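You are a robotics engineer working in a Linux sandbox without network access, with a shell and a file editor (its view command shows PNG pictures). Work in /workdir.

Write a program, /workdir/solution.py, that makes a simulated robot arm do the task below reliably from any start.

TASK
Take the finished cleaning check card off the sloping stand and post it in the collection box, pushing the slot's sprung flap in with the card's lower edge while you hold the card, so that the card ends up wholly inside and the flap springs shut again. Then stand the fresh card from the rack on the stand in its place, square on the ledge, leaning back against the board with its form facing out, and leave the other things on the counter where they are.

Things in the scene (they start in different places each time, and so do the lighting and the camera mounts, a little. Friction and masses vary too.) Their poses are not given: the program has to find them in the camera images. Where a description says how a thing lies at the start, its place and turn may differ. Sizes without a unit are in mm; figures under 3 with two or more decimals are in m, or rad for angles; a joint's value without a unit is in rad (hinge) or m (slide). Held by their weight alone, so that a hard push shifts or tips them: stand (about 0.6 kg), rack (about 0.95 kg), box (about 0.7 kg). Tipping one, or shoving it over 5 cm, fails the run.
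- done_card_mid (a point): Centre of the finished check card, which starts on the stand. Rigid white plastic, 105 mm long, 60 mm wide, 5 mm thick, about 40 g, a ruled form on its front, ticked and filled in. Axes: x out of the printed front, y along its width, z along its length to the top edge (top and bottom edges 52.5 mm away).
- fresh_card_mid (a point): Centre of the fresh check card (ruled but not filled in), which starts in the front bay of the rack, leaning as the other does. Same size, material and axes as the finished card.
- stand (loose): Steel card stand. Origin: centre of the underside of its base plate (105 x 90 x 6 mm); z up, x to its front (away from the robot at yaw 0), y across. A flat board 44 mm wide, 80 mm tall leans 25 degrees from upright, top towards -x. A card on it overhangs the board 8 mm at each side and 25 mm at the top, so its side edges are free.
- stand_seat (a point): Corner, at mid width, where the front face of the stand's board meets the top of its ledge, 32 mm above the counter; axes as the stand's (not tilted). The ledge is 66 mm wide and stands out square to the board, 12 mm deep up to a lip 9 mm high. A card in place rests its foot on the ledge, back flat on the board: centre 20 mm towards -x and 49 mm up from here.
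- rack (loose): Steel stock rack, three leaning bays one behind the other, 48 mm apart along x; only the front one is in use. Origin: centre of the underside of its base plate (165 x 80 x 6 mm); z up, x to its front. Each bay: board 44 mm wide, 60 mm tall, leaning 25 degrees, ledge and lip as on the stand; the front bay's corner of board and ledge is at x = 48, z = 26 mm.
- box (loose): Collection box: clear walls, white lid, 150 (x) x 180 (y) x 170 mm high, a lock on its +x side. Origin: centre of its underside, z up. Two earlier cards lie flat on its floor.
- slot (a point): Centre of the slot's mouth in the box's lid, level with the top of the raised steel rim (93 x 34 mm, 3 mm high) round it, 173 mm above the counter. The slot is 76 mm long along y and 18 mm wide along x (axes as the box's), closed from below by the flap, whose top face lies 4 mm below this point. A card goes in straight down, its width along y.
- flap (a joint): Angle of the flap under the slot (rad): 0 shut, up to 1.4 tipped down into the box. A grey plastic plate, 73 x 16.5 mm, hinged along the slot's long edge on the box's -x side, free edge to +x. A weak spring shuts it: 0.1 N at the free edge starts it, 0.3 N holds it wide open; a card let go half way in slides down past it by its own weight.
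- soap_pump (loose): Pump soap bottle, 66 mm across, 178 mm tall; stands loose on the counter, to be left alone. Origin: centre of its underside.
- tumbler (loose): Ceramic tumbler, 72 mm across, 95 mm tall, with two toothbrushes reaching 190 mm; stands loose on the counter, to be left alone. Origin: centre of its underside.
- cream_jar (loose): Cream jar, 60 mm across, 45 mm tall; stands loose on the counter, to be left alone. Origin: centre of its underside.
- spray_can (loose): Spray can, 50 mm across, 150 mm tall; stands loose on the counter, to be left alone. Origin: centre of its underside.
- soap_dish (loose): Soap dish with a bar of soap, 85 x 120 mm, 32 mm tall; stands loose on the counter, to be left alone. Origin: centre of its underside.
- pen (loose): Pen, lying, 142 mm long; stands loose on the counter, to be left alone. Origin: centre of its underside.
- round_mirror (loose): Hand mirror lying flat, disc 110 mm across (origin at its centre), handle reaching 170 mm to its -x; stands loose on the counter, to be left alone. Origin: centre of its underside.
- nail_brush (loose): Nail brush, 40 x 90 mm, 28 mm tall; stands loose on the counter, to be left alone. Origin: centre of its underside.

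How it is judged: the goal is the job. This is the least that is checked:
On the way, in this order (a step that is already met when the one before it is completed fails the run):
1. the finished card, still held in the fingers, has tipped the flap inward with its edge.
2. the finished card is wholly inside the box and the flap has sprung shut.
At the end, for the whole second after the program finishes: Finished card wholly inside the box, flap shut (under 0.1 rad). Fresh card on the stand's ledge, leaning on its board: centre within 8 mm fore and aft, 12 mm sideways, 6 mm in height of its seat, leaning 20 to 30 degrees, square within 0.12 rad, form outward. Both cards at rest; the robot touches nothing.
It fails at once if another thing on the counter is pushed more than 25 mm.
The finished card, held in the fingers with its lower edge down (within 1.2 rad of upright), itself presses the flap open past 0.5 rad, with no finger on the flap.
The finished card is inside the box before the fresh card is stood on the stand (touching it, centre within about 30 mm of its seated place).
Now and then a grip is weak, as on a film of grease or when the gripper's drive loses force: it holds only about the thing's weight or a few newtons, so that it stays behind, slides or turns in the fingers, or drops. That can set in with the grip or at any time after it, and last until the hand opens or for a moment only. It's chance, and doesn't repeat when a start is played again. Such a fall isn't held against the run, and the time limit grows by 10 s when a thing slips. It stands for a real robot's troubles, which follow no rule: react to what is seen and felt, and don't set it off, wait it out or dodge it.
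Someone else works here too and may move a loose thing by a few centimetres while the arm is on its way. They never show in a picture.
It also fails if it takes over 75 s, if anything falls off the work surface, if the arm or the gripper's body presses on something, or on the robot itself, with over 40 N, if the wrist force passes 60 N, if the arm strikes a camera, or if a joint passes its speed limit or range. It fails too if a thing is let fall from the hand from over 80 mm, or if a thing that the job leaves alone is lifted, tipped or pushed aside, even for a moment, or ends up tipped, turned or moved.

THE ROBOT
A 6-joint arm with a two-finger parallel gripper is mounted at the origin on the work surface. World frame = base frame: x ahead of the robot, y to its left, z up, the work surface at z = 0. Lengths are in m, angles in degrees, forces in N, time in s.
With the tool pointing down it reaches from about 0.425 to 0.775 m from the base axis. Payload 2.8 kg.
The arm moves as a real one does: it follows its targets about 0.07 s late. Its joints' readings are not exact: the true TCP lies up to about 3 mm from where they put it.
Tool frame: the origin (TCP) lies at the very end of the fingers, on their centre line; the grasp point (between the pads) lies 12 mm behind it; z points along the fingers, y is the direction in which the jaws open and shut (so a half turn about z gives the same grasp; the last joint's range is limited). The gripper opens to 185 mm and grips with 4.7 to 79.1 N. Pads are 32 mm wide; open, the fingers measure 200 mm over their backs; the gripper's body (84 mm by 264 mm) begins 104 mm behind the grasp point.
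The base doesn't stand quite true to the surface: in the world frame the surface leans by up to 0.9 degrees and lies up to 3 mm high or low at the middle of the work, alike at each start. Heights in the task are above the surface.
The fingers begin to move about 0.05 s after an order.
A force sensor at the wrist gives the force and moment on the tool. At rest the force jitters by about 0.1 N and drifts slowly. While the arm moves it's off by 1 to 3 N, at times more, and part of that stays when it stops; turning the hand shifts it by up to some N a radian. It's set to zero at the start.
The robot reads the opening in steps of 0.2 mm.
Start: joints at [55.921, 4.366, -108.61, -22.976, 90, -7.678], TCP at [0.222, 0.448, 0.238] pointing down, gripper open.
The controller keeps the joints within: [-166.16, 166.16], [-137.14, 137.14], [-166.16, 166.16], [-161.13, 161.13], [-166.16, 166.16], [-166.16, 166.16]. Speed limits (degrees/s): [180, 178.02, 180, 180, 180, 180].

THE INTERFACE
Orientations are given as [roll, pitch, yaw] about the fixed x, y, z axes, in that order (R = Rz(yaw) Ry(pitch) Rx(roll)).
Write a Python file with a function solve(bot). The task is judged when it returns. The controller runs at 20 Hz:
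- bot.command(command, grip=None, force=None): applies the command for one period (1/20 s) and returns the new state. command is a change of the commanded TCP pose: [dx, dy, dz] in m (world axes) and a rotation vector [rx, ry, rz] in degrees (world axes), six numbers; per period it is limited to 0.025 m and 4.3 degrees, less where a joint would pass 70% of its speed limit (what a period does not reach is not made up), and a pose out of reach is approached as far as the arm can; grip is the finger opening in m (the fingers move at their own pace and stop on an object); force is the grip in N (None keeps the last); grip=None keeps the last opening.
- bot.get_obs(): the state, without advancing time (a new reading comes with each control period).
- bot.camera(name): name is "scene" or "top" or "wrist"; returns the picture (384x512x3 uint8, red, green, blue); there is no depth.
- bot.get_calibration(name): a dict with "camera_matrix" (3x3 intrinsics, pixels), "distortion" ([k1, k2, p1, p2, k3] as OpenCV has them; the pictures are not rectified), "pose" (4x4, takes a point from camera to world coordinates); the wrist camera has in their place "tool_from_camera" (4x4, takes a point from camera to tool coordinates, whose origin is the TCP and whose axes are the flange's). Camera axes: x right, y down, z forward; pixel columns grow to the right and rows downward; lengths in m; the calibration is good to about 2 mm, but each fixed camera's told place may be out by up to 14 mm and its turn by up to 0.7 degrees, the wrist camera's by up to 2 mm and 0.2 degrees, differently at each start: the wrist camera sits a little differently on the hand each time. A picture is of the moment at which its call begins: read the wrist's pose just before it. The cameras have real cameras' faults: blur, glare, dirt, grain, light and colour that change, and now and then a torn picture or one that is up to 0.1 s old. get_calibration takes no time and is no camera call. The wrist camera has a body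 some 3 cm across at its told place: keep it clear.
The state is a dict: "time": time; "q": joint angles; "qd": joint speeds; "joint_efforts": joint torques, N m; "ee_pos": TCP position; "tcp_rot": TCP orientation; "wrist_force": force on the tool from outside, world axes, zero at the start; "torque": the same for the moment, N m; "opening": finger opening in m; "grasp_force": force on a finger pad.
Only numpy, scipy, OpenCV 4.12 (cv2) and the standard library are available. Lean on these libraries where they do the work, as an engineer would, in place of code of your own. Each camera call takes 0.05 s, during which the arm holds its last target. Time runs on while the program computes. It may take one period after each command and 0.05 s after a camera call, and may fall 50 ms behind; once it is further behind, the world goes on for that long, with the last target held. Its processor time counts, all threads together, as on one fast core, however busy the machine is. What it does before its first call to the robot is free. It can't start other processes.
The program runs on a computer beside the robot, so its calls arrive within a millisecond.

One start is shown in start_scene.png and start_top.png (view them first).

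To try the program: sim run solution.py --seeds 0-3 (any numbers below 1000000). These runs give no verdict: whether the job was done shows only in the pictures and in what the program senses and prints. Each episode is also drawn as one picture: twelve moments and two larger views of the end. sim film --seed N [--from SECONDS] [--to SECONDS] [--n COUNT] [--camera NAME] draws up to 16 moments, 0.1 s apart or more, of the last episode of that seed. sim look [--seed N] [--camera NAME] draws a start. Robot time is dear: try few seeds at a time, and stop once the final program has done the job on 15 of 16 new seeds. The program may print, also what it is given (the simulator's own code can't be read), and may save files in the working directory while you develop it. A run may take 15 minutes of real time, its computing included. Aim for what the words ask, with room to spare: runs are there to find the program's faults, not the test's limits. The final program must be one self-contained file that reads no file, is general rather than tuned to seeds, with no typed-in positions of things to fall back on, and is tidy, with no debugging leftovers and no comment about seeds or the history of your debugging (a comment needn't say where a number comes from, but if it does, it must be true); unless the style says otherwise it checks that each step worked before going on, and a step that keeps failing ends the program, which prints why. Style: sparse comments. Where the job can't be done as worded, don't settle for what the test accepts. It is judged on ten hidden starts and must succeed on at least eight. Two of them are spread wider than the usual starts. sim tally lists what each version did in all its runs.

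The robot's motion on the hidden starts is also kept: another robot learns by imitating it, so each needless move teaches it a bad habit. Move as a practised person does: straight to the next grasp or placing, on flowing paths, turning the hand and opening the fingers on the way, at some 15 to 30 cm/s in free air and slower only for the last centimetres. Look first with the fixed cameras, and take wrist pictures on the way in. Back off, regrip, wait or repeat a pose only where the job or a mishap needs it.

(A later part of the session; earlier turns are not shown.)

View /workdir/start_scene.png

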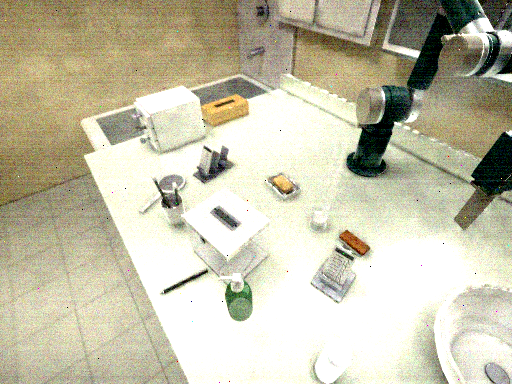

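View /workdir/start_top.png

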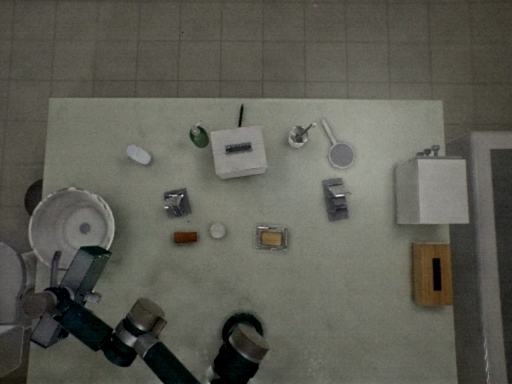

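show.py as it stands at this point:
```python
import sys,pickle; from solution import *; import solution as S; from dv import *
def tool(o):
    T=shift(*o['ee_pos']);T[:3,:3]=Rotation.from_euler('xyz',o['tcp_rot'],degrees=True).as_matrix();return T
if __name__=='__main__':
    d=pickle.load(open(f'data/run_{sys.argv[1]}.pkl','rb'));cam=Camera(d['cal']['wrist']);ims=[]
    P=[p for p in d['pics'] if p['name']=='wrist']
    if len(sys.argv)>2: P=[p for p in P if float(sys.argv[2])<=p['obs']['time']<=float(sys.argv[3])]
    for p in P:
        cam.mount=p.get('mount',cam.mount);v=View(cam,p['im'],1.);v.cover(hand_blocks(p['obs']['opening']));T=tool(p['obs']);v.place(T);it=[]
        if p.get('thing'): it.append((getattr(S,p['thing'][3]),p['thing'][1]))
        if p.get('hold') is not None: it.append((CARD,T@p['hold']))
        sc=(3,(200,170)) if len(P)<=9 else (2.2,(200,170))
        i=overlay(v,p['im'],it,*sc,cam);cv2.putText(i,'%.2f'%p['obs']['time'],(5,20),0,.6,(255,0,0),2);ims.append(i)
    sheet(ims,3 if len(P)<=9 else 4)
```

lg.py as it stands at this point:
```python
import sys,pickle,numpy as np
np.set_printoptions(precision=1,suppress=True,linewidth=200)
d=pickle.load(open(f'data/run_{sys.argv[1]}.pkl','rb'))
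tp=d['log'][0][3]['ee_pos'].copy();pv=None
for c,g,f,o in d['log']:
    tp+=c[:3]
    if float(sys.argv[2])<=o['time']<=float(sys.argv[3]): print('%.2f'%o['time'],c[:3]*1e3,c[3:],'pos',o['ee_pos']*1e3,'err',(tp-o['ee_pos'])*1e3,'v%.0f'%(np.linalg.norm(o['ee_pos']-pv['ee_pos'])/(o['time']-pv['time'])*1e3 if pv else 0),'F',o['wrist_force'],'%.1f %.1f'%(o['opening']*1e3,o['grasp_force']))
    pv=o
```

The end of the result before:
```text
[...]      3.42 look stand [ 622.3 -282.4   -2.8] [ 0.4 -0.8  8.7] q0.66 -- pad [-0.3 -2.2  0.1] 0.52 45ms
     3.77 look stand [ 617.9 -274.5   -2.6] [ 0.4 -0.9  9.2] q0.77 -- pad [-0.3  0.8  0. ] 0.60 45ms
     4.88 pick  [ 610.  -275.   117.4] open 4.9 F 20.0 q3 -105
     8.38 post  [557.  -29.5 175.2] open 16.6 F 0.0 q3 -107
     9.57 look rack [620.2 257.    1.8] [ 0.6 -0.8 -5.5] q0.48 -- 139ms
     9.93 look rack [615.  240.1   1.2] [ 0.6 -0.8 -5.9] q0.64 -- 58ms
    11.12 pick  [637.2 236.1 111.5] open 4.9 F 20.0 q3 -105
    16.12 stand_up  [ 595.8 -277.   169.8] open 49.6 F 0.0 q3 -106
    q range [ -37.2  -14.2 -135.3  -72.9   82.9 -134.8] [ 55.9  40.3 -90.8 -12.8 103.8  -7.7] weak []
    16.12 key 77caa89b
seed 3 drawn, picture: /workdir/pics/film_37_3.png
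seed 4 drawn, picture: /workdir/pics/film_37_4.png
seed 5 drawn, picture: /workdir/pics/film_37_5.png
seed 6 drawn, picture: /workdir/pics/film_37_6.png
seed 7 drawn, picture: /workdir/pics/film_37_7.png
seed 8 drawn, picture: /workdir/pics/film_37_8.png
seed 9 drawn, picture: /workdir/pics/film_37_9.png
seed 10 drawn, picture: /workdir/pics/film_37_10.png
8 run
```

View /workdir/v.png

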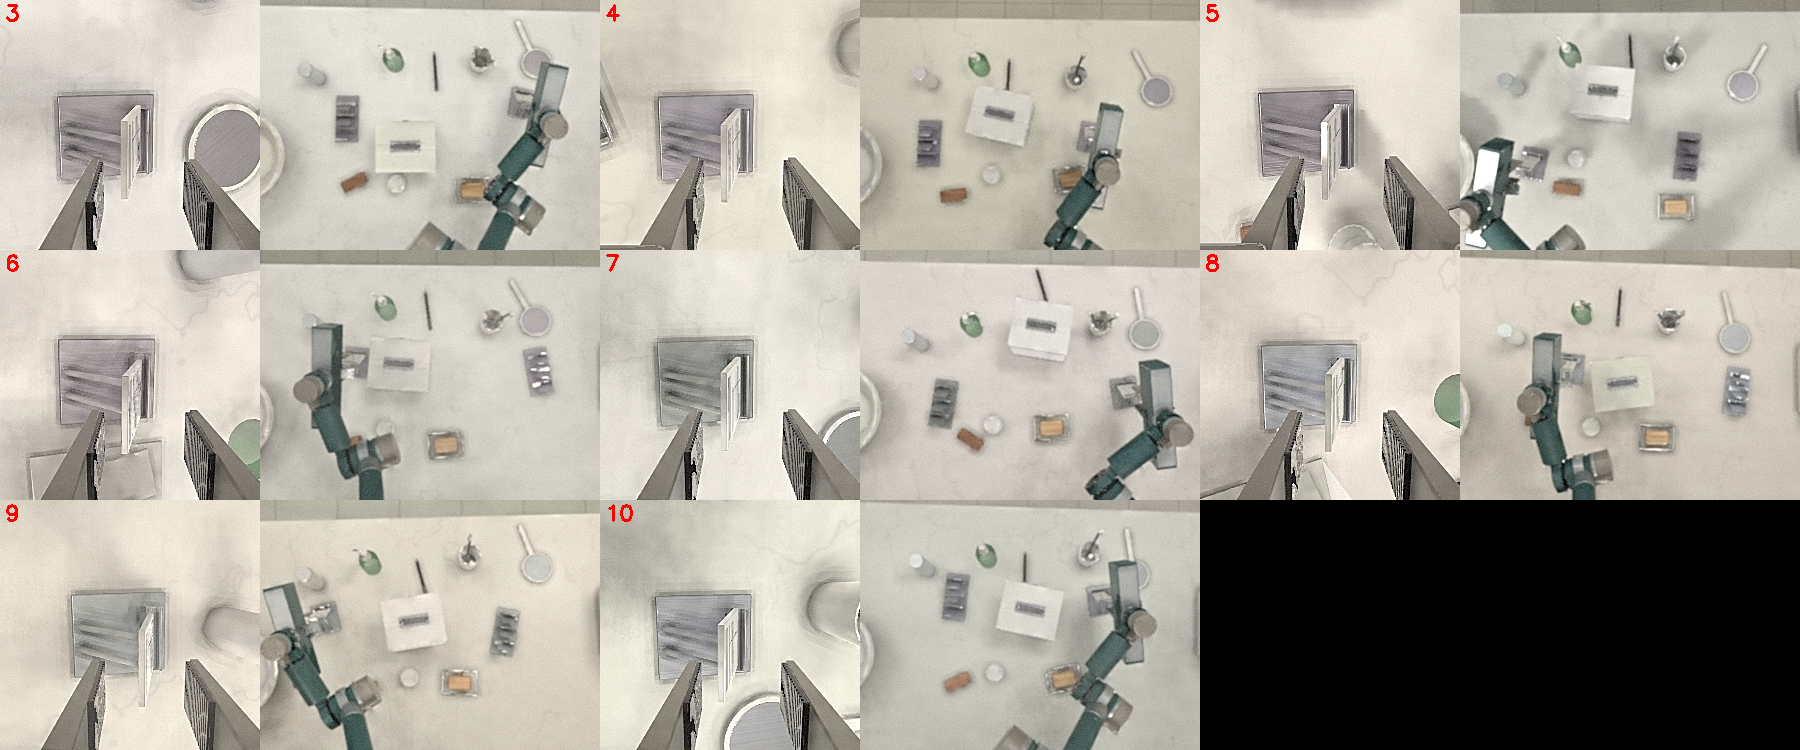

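```bash
cd /workdir; python3 show.py 9; cp v.png v9.png; python3 show.py 3; python3 lg.py 9 9.6 10.6
```

View /workdir/v9.png

View /workdir/v.png

```text
9.60 [0. 0. 0.] [0. 0. 0.] pos [ 544.4 -283.8  106. ] err [ 0.1 -0.7  0.5] v7 F [-0.3  0.   0.2] 38.0 0.0
9.65 [0. 0. 0.] [0. 0. 0.] pos [ 544.4 -283.9  106.1] err [ 0.  -0.6  0.4] v2 F [-0.4  0.   0.1] 29.2 0.0
9.70 [0. 0. 0.] [0. 0. 0.] pos [ 544.4 -283.9  106.1] err [ 0.  -0.6  0.4] v1 F [-0.3  0.1  0.4] 20.0 0.0
9.75 [0. 0. 0.] [0. 0. 0.] pos [ 544.4 -283.9  106.2] err [ 0.  -0.6  0.3] v1 F [-0.4 -0.1  0.3] 10.7 0.0
9.80 [0. 0. 0.] [0. 0. 0.] pos [ 544.4 -284.   106.2] err [-0.  -0.5  0.3] v2 F [-2.7  0.1  3.1] 4.9 20.0
9.85 [0. 0. 0.] [0. 0. 0.] pos [ 544.5 -284.   106.3] err [-0.1 -0.5  0.2] v1 F [-0.6 -0.3  1.1] 4.9 20.0
9.90 [-0.   0.   0.3] [0. 0. 0.] pos [ 544.5 -284.   106.3] err [-0.1 -0.5  0.6] v0 F [-0.5  0.1  1. ] 4.9 20.0
9.95 [-0.2  0.   1. ] [ 0.  0. -0.] pos [ 544.5 -284.   106.4] err [-0.3 -0.5  1.5] v3 F [-0.1  0.1 -1.2] 4.9 20.0
10.00 [-0.3  0.1  2. ] [ 0.  0. -0.] pos [ 544.8 -284.1  107.6] err [-0.9 -0.3  2.3] v25 F [-0.3  0.2 -1. ] 4.9 20.0
10.05 [-0.4  0.1  2.6] [-0.  0. -0.] pos [ 544.7 -283.9  109.4] err [-1.2 -0.4  3.1] v37 F [-0.5  0.1 -0.8] 4.9 20.0
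10.10 [-0.4  0.1  2.7] [-0. -0.  0.] pos [ 544.3 -283.6  111.8] err [-1.3 -0.7  3.4] v49 F [-0.4 -0.1 -0.7] 4.9 20.0
10.15 [-0.4  0.1  2.7] [-0. -0.  0.] pos [ 544.  -283.3  114.9] err [-1.3 -0.9  3. ] v63 F [-0.6  0.1 -0.6] 5.0 11.3
10.20 [-0.3  0.   2.7] [ 0.  0. -0.] pos [ 543.7 -283.   118.2] err [-1.3 -1.1  2.5] v65 F [-0.4  0.3 -0.1] 5.0 3.5
10.25 [-0.1  0.   2.8] [ 0.  0. -0.] pos [ 543.5 -282.9  121.4] err [-1.3 -1.3  2.1] v64 F [-0.1  0.3 -0.4] 4.9 20.0
10.30 [-0.   0.   3.5] [-0.  0.  0.] pos [ 543.4 -282.7  124.3] err [-1.1 -1.4  2.7] v59 F [ 0.1 -0.1 -0.6] 4.9 20.0
10.35 [-0.   0.   5.1] [-0.  0.  0.] pos [ 543.1 -282.6  127.3] err [-0.9 -1.5  4.8] v60 F [-0.2 -0.2 -1.2] 4.9 20.0
10.40 [0.  0.1 6.7] [-0.  0.  0.] pos [ 542.8 -282.3  131.1] err [-0.5 -1.6  7.7] v76 F [ 0.2  0.2 -1.8] 4.9 20.0
10.45 [0.  0.4 8.3] [-0.  0.  0.] pos [ 542.5 -282.1  136.5] err [-0.3 -1.5 10.6] v109 F [-0.4  0.3 -2. ] 4.9 20.0
10.50 [ 0.   0.8 10. ] [-0.  0.  0.] pos [ 542.2 -281.9  143.9] err [ 0.  -0.8 13.3] v148 F [-0.5 -0.  -2. ] 4.9 20.0
10.55 [ 0.   1.5 11.7] [-0.   0.   0.1] pos [ 541.9 -281.7  153.3] err [ 0.3  0.5 15.6] v187 F [-0.2  0.  -1.6] 4.9 20.0
10.60 [ 0.   2.5 12.7] [-0.   0.   0.1] pos [ 541.7 -281.   164.5] err [ 0.6  2.3 17.1] v224 F [-0.3 -0.5 -1.6] 4.9 20.0
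```

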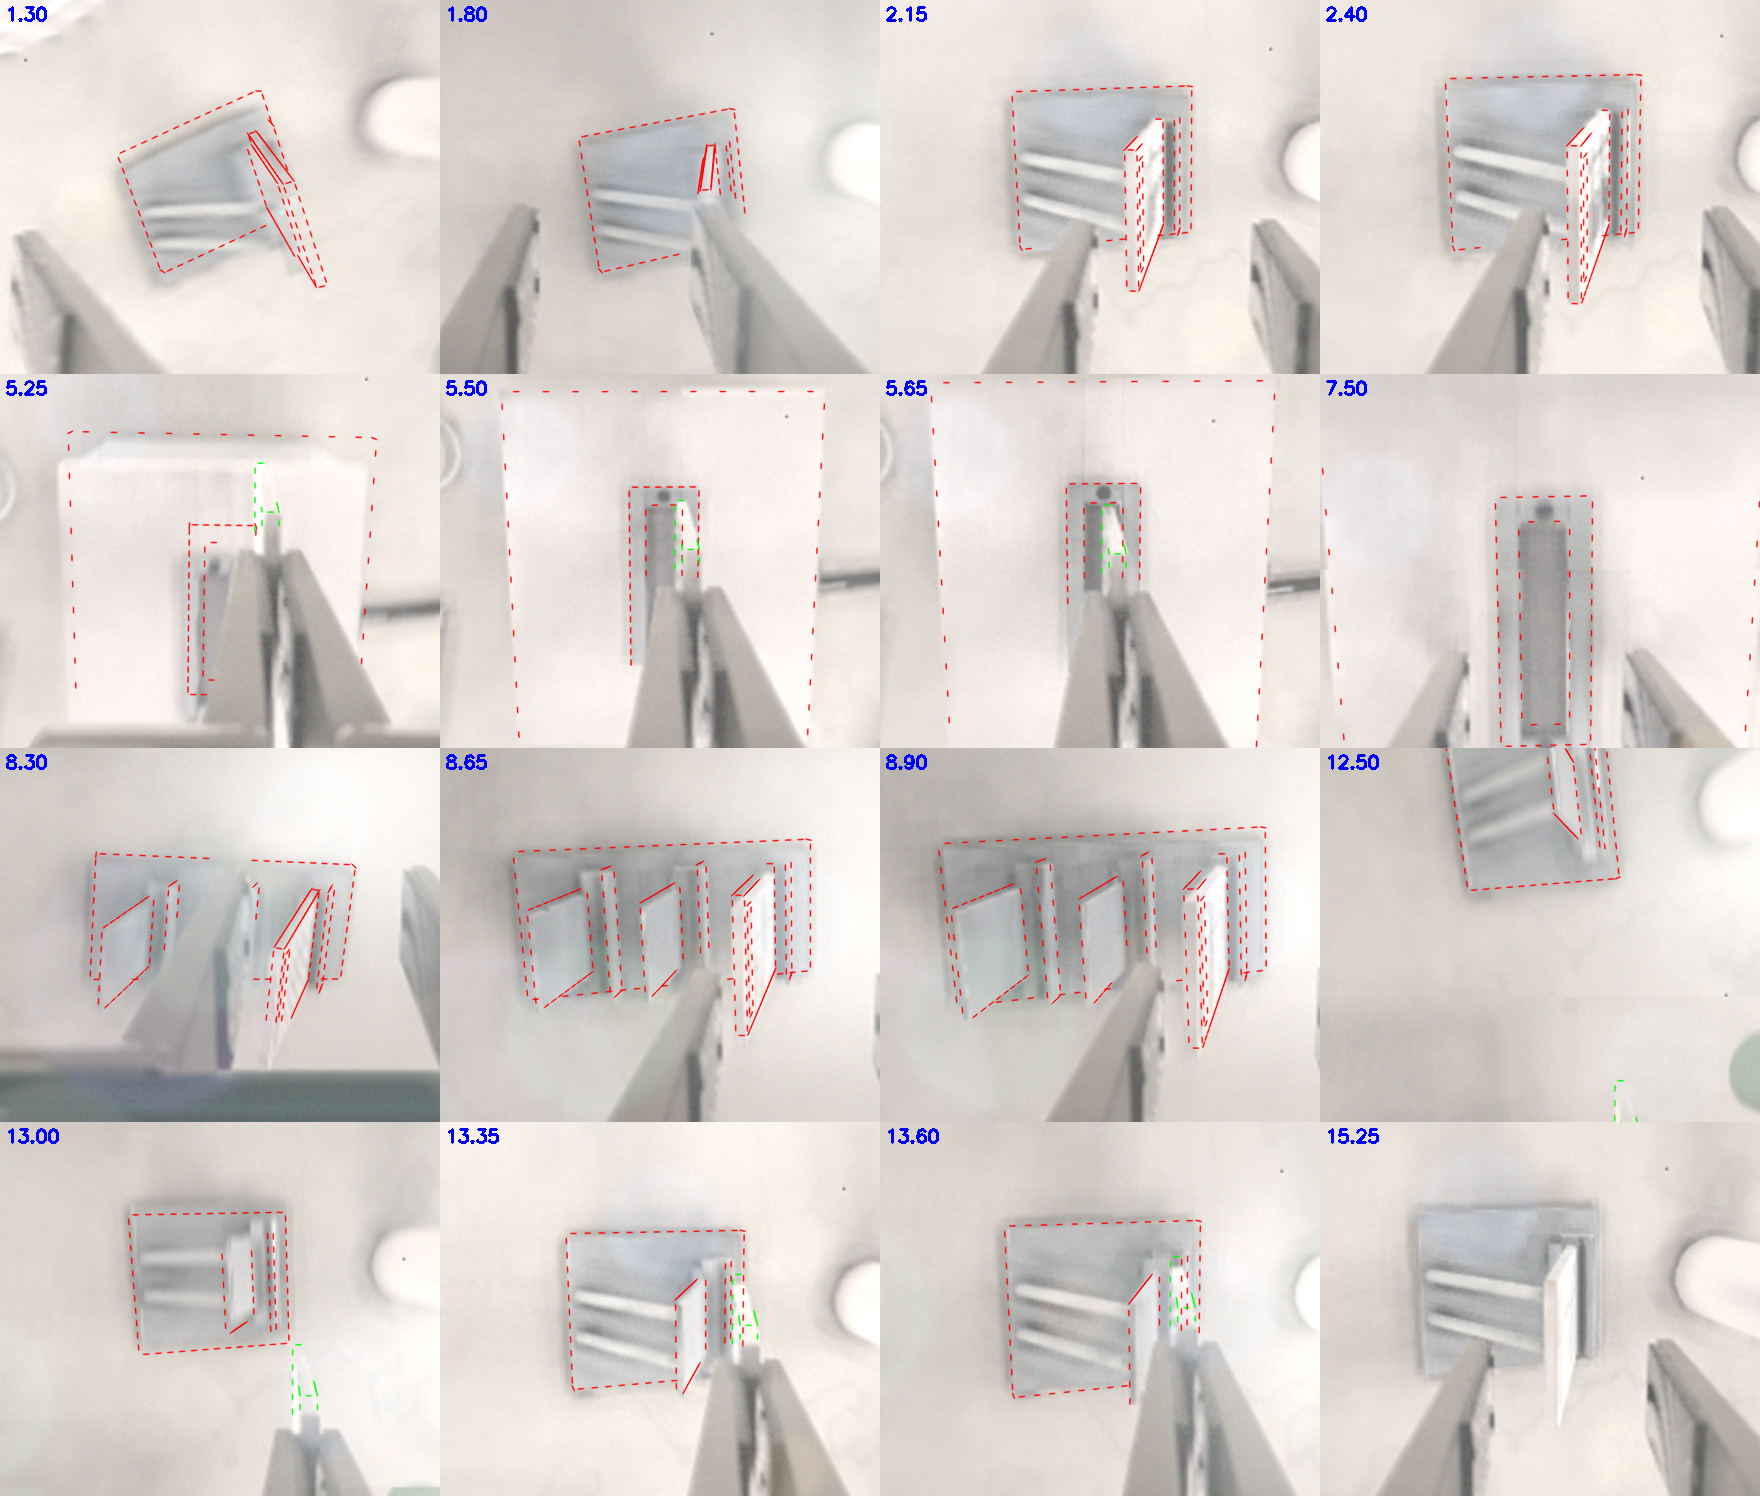

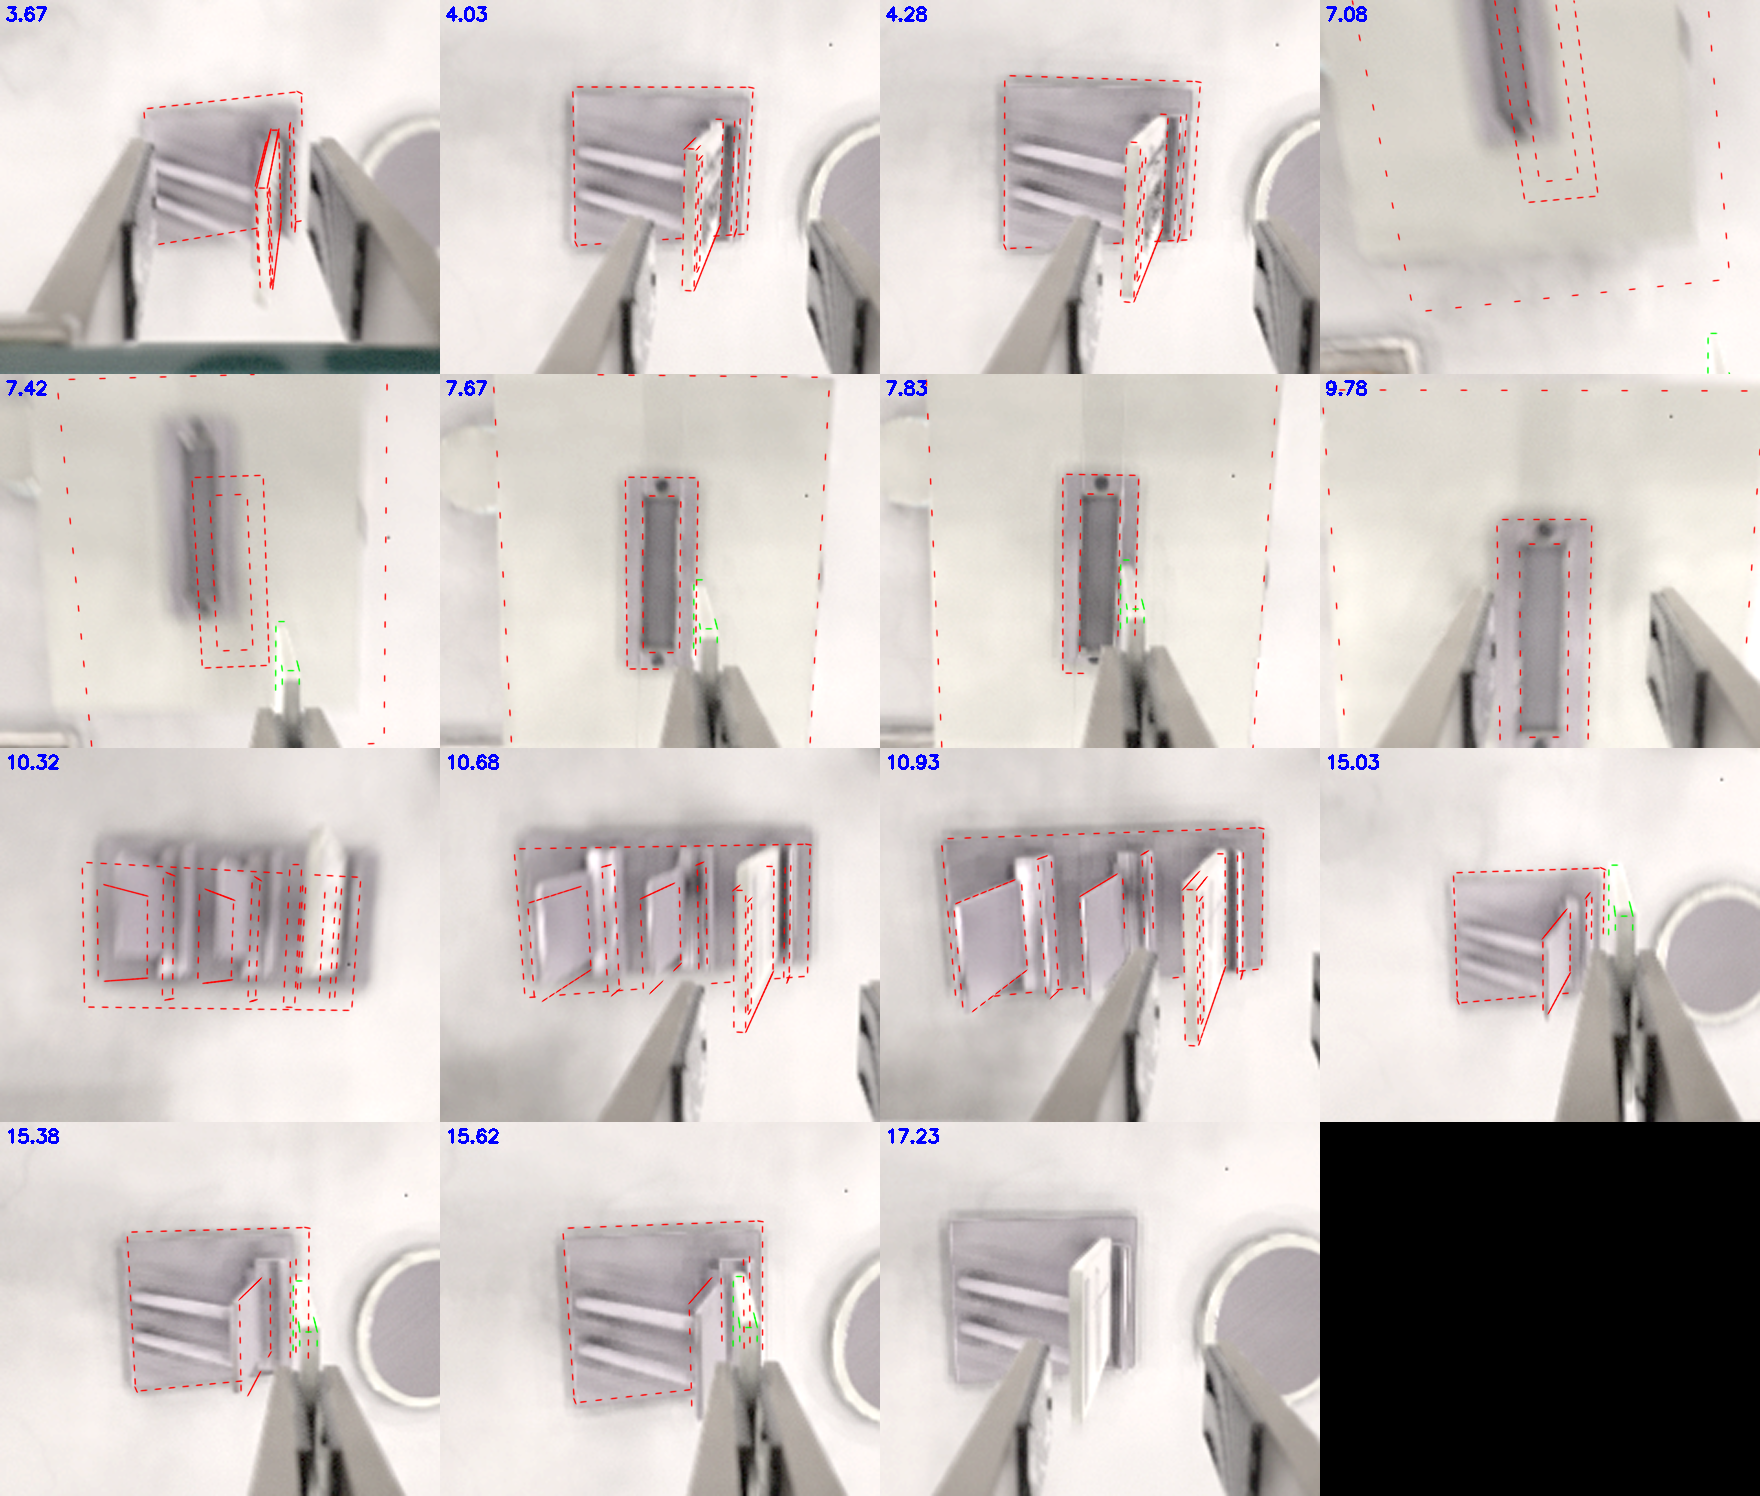

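```bash
cd /workdir; cat > fin.py <<'E'
from show import *
np.set_printoptions(precision=1,suppress=True,linewidth=200)
FINE=Shape([Block(ORIGIN,(-2.5,2.5),(-30,30),(-52.5,52.5),1.0,0.5,spacing=2.5),card_blocks(ORIGIN)[1]])
ims=[]
for s in sys.argv[1:]:
    d=pickle.load(open(f'data/run_{s}.pkl','rb'));cam=Camera(d['cal']['wrist'])
    P=[p for p in d['pics'] if p['name']=='wrist'];p=P[-1];cam.mount=p['mount']
    T0=[q['thing'][1] for q in P if q.get('thing') and q['thing'][0]=='stand'][-1]
    v=View(cam,p['im'],1.);v.cover(hand_blocks(p['obs']['opening']));v.place(tool(p['obs']))
    C=T0@STAND_SEAT@SEATED
    C,sc=v.search(FINE,[C],grid(.008,.016,.001),0)
    C,qc=v.fit(FINE,C,C,information((5,10,1),(1,4,4)),(2,2,2))
    v.cover(CARD.solids,C)
    T,q=v.fit(EMPTY_STAND,T0,T0,Thing.PRIOR)
    R=inv(T@shift(.02,0,.032))@C;e=Rotation.from_matrix(R[:3,:3]).as_euler('ZYX',degrees=True)
    print(s,'card-seat',R[:3,3]*1e3-(-19.9,0,48.6),'yaw/lean/roll',e*[1,-1,1],'stand moved',(T-T0)[:3,3]*1e3,'q %.2f %.2f %.2f'%(sc,qc,q))
    v.hidden[:]=0;i=overlay(v,p['im'],[(EMPTY_STAND,T),(CARD,C)],4,(110,110),cam);cv2.putText(i,s,(5,20),0,.7,(255,0,0),2);ims.append(i)
sheet(ims,4)
E
python3 fin.py 1 2 3 4 5 6 7 8 9 10
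```

View /workdir/v.png

```text
1 card-seat [ 7.9 -2.6  0. ] yaw/lean/roll [-0.  25.2 -0. ] stand moved [-0.1 -0.7 -0. ] q 0.75 0.64 0.73
2 card-seat [ 1.5 -1.4  0.1] yaw/lean/roll [ 0.3 25.1 -0. ] stand moved [0.  0.3 0. ] q 0.99 0.92 0.61
3 card-seat [2.2 2.3 0.1] yaw/lean/roll [ 1.5 25.1 -0.2] stand moved [-1.4 -0.6 -0. ] q 0.91 0.86 0.68
4 card-seat [ 2.2 -0.3  0.2] yaw/lean/roll [ 0.9 25.4  0. ] stand moved [-1.5 -0.1 -0.2] q 0.94 0.88 0.70
5 card-seat [2.2 1.5 0. ] yaw/lean/roll [-0.2 25.3  0.1] stand moved [-1.5  0.4 -0.1] q 0.76 0.72 0.89
6 card-seat [ 1.5 -1.9  0.3] yaw/lean/roll [ 1.4 25.1 -0.1] stand moved [-0.2 -0.2 -0.2] q 0.92 0.86 0.57
7 card-seat [2.2 0.3 0.1] yaw/lean/roll [ 1.1 25.3 -0.2] stand moved [ 0.4 -0.5  0. ] q 0.91 0.89 0.66
8 card-seat [ 6.2 -0.5  0.1] yaw/lean/roll [ 0.3 25.4  0. ] stand moved [-1.   0.1 -0. ] q 0.83 0.82 0.73
9 card-seat [ 9.4 13.5  0. ] yaw/lean/roll [ 0.8 25.3  0. ] stand moved [-1.4  1.1 -0.2] q 0.37 0.40 0.58
10 card-seat [ 1.4  0.1 -0. ] yaw/lean/roll [ 1.5 24.9 -0. ] stand moved [-1.2 -0.9  0. ] q 0.97 0.88 0.51
```

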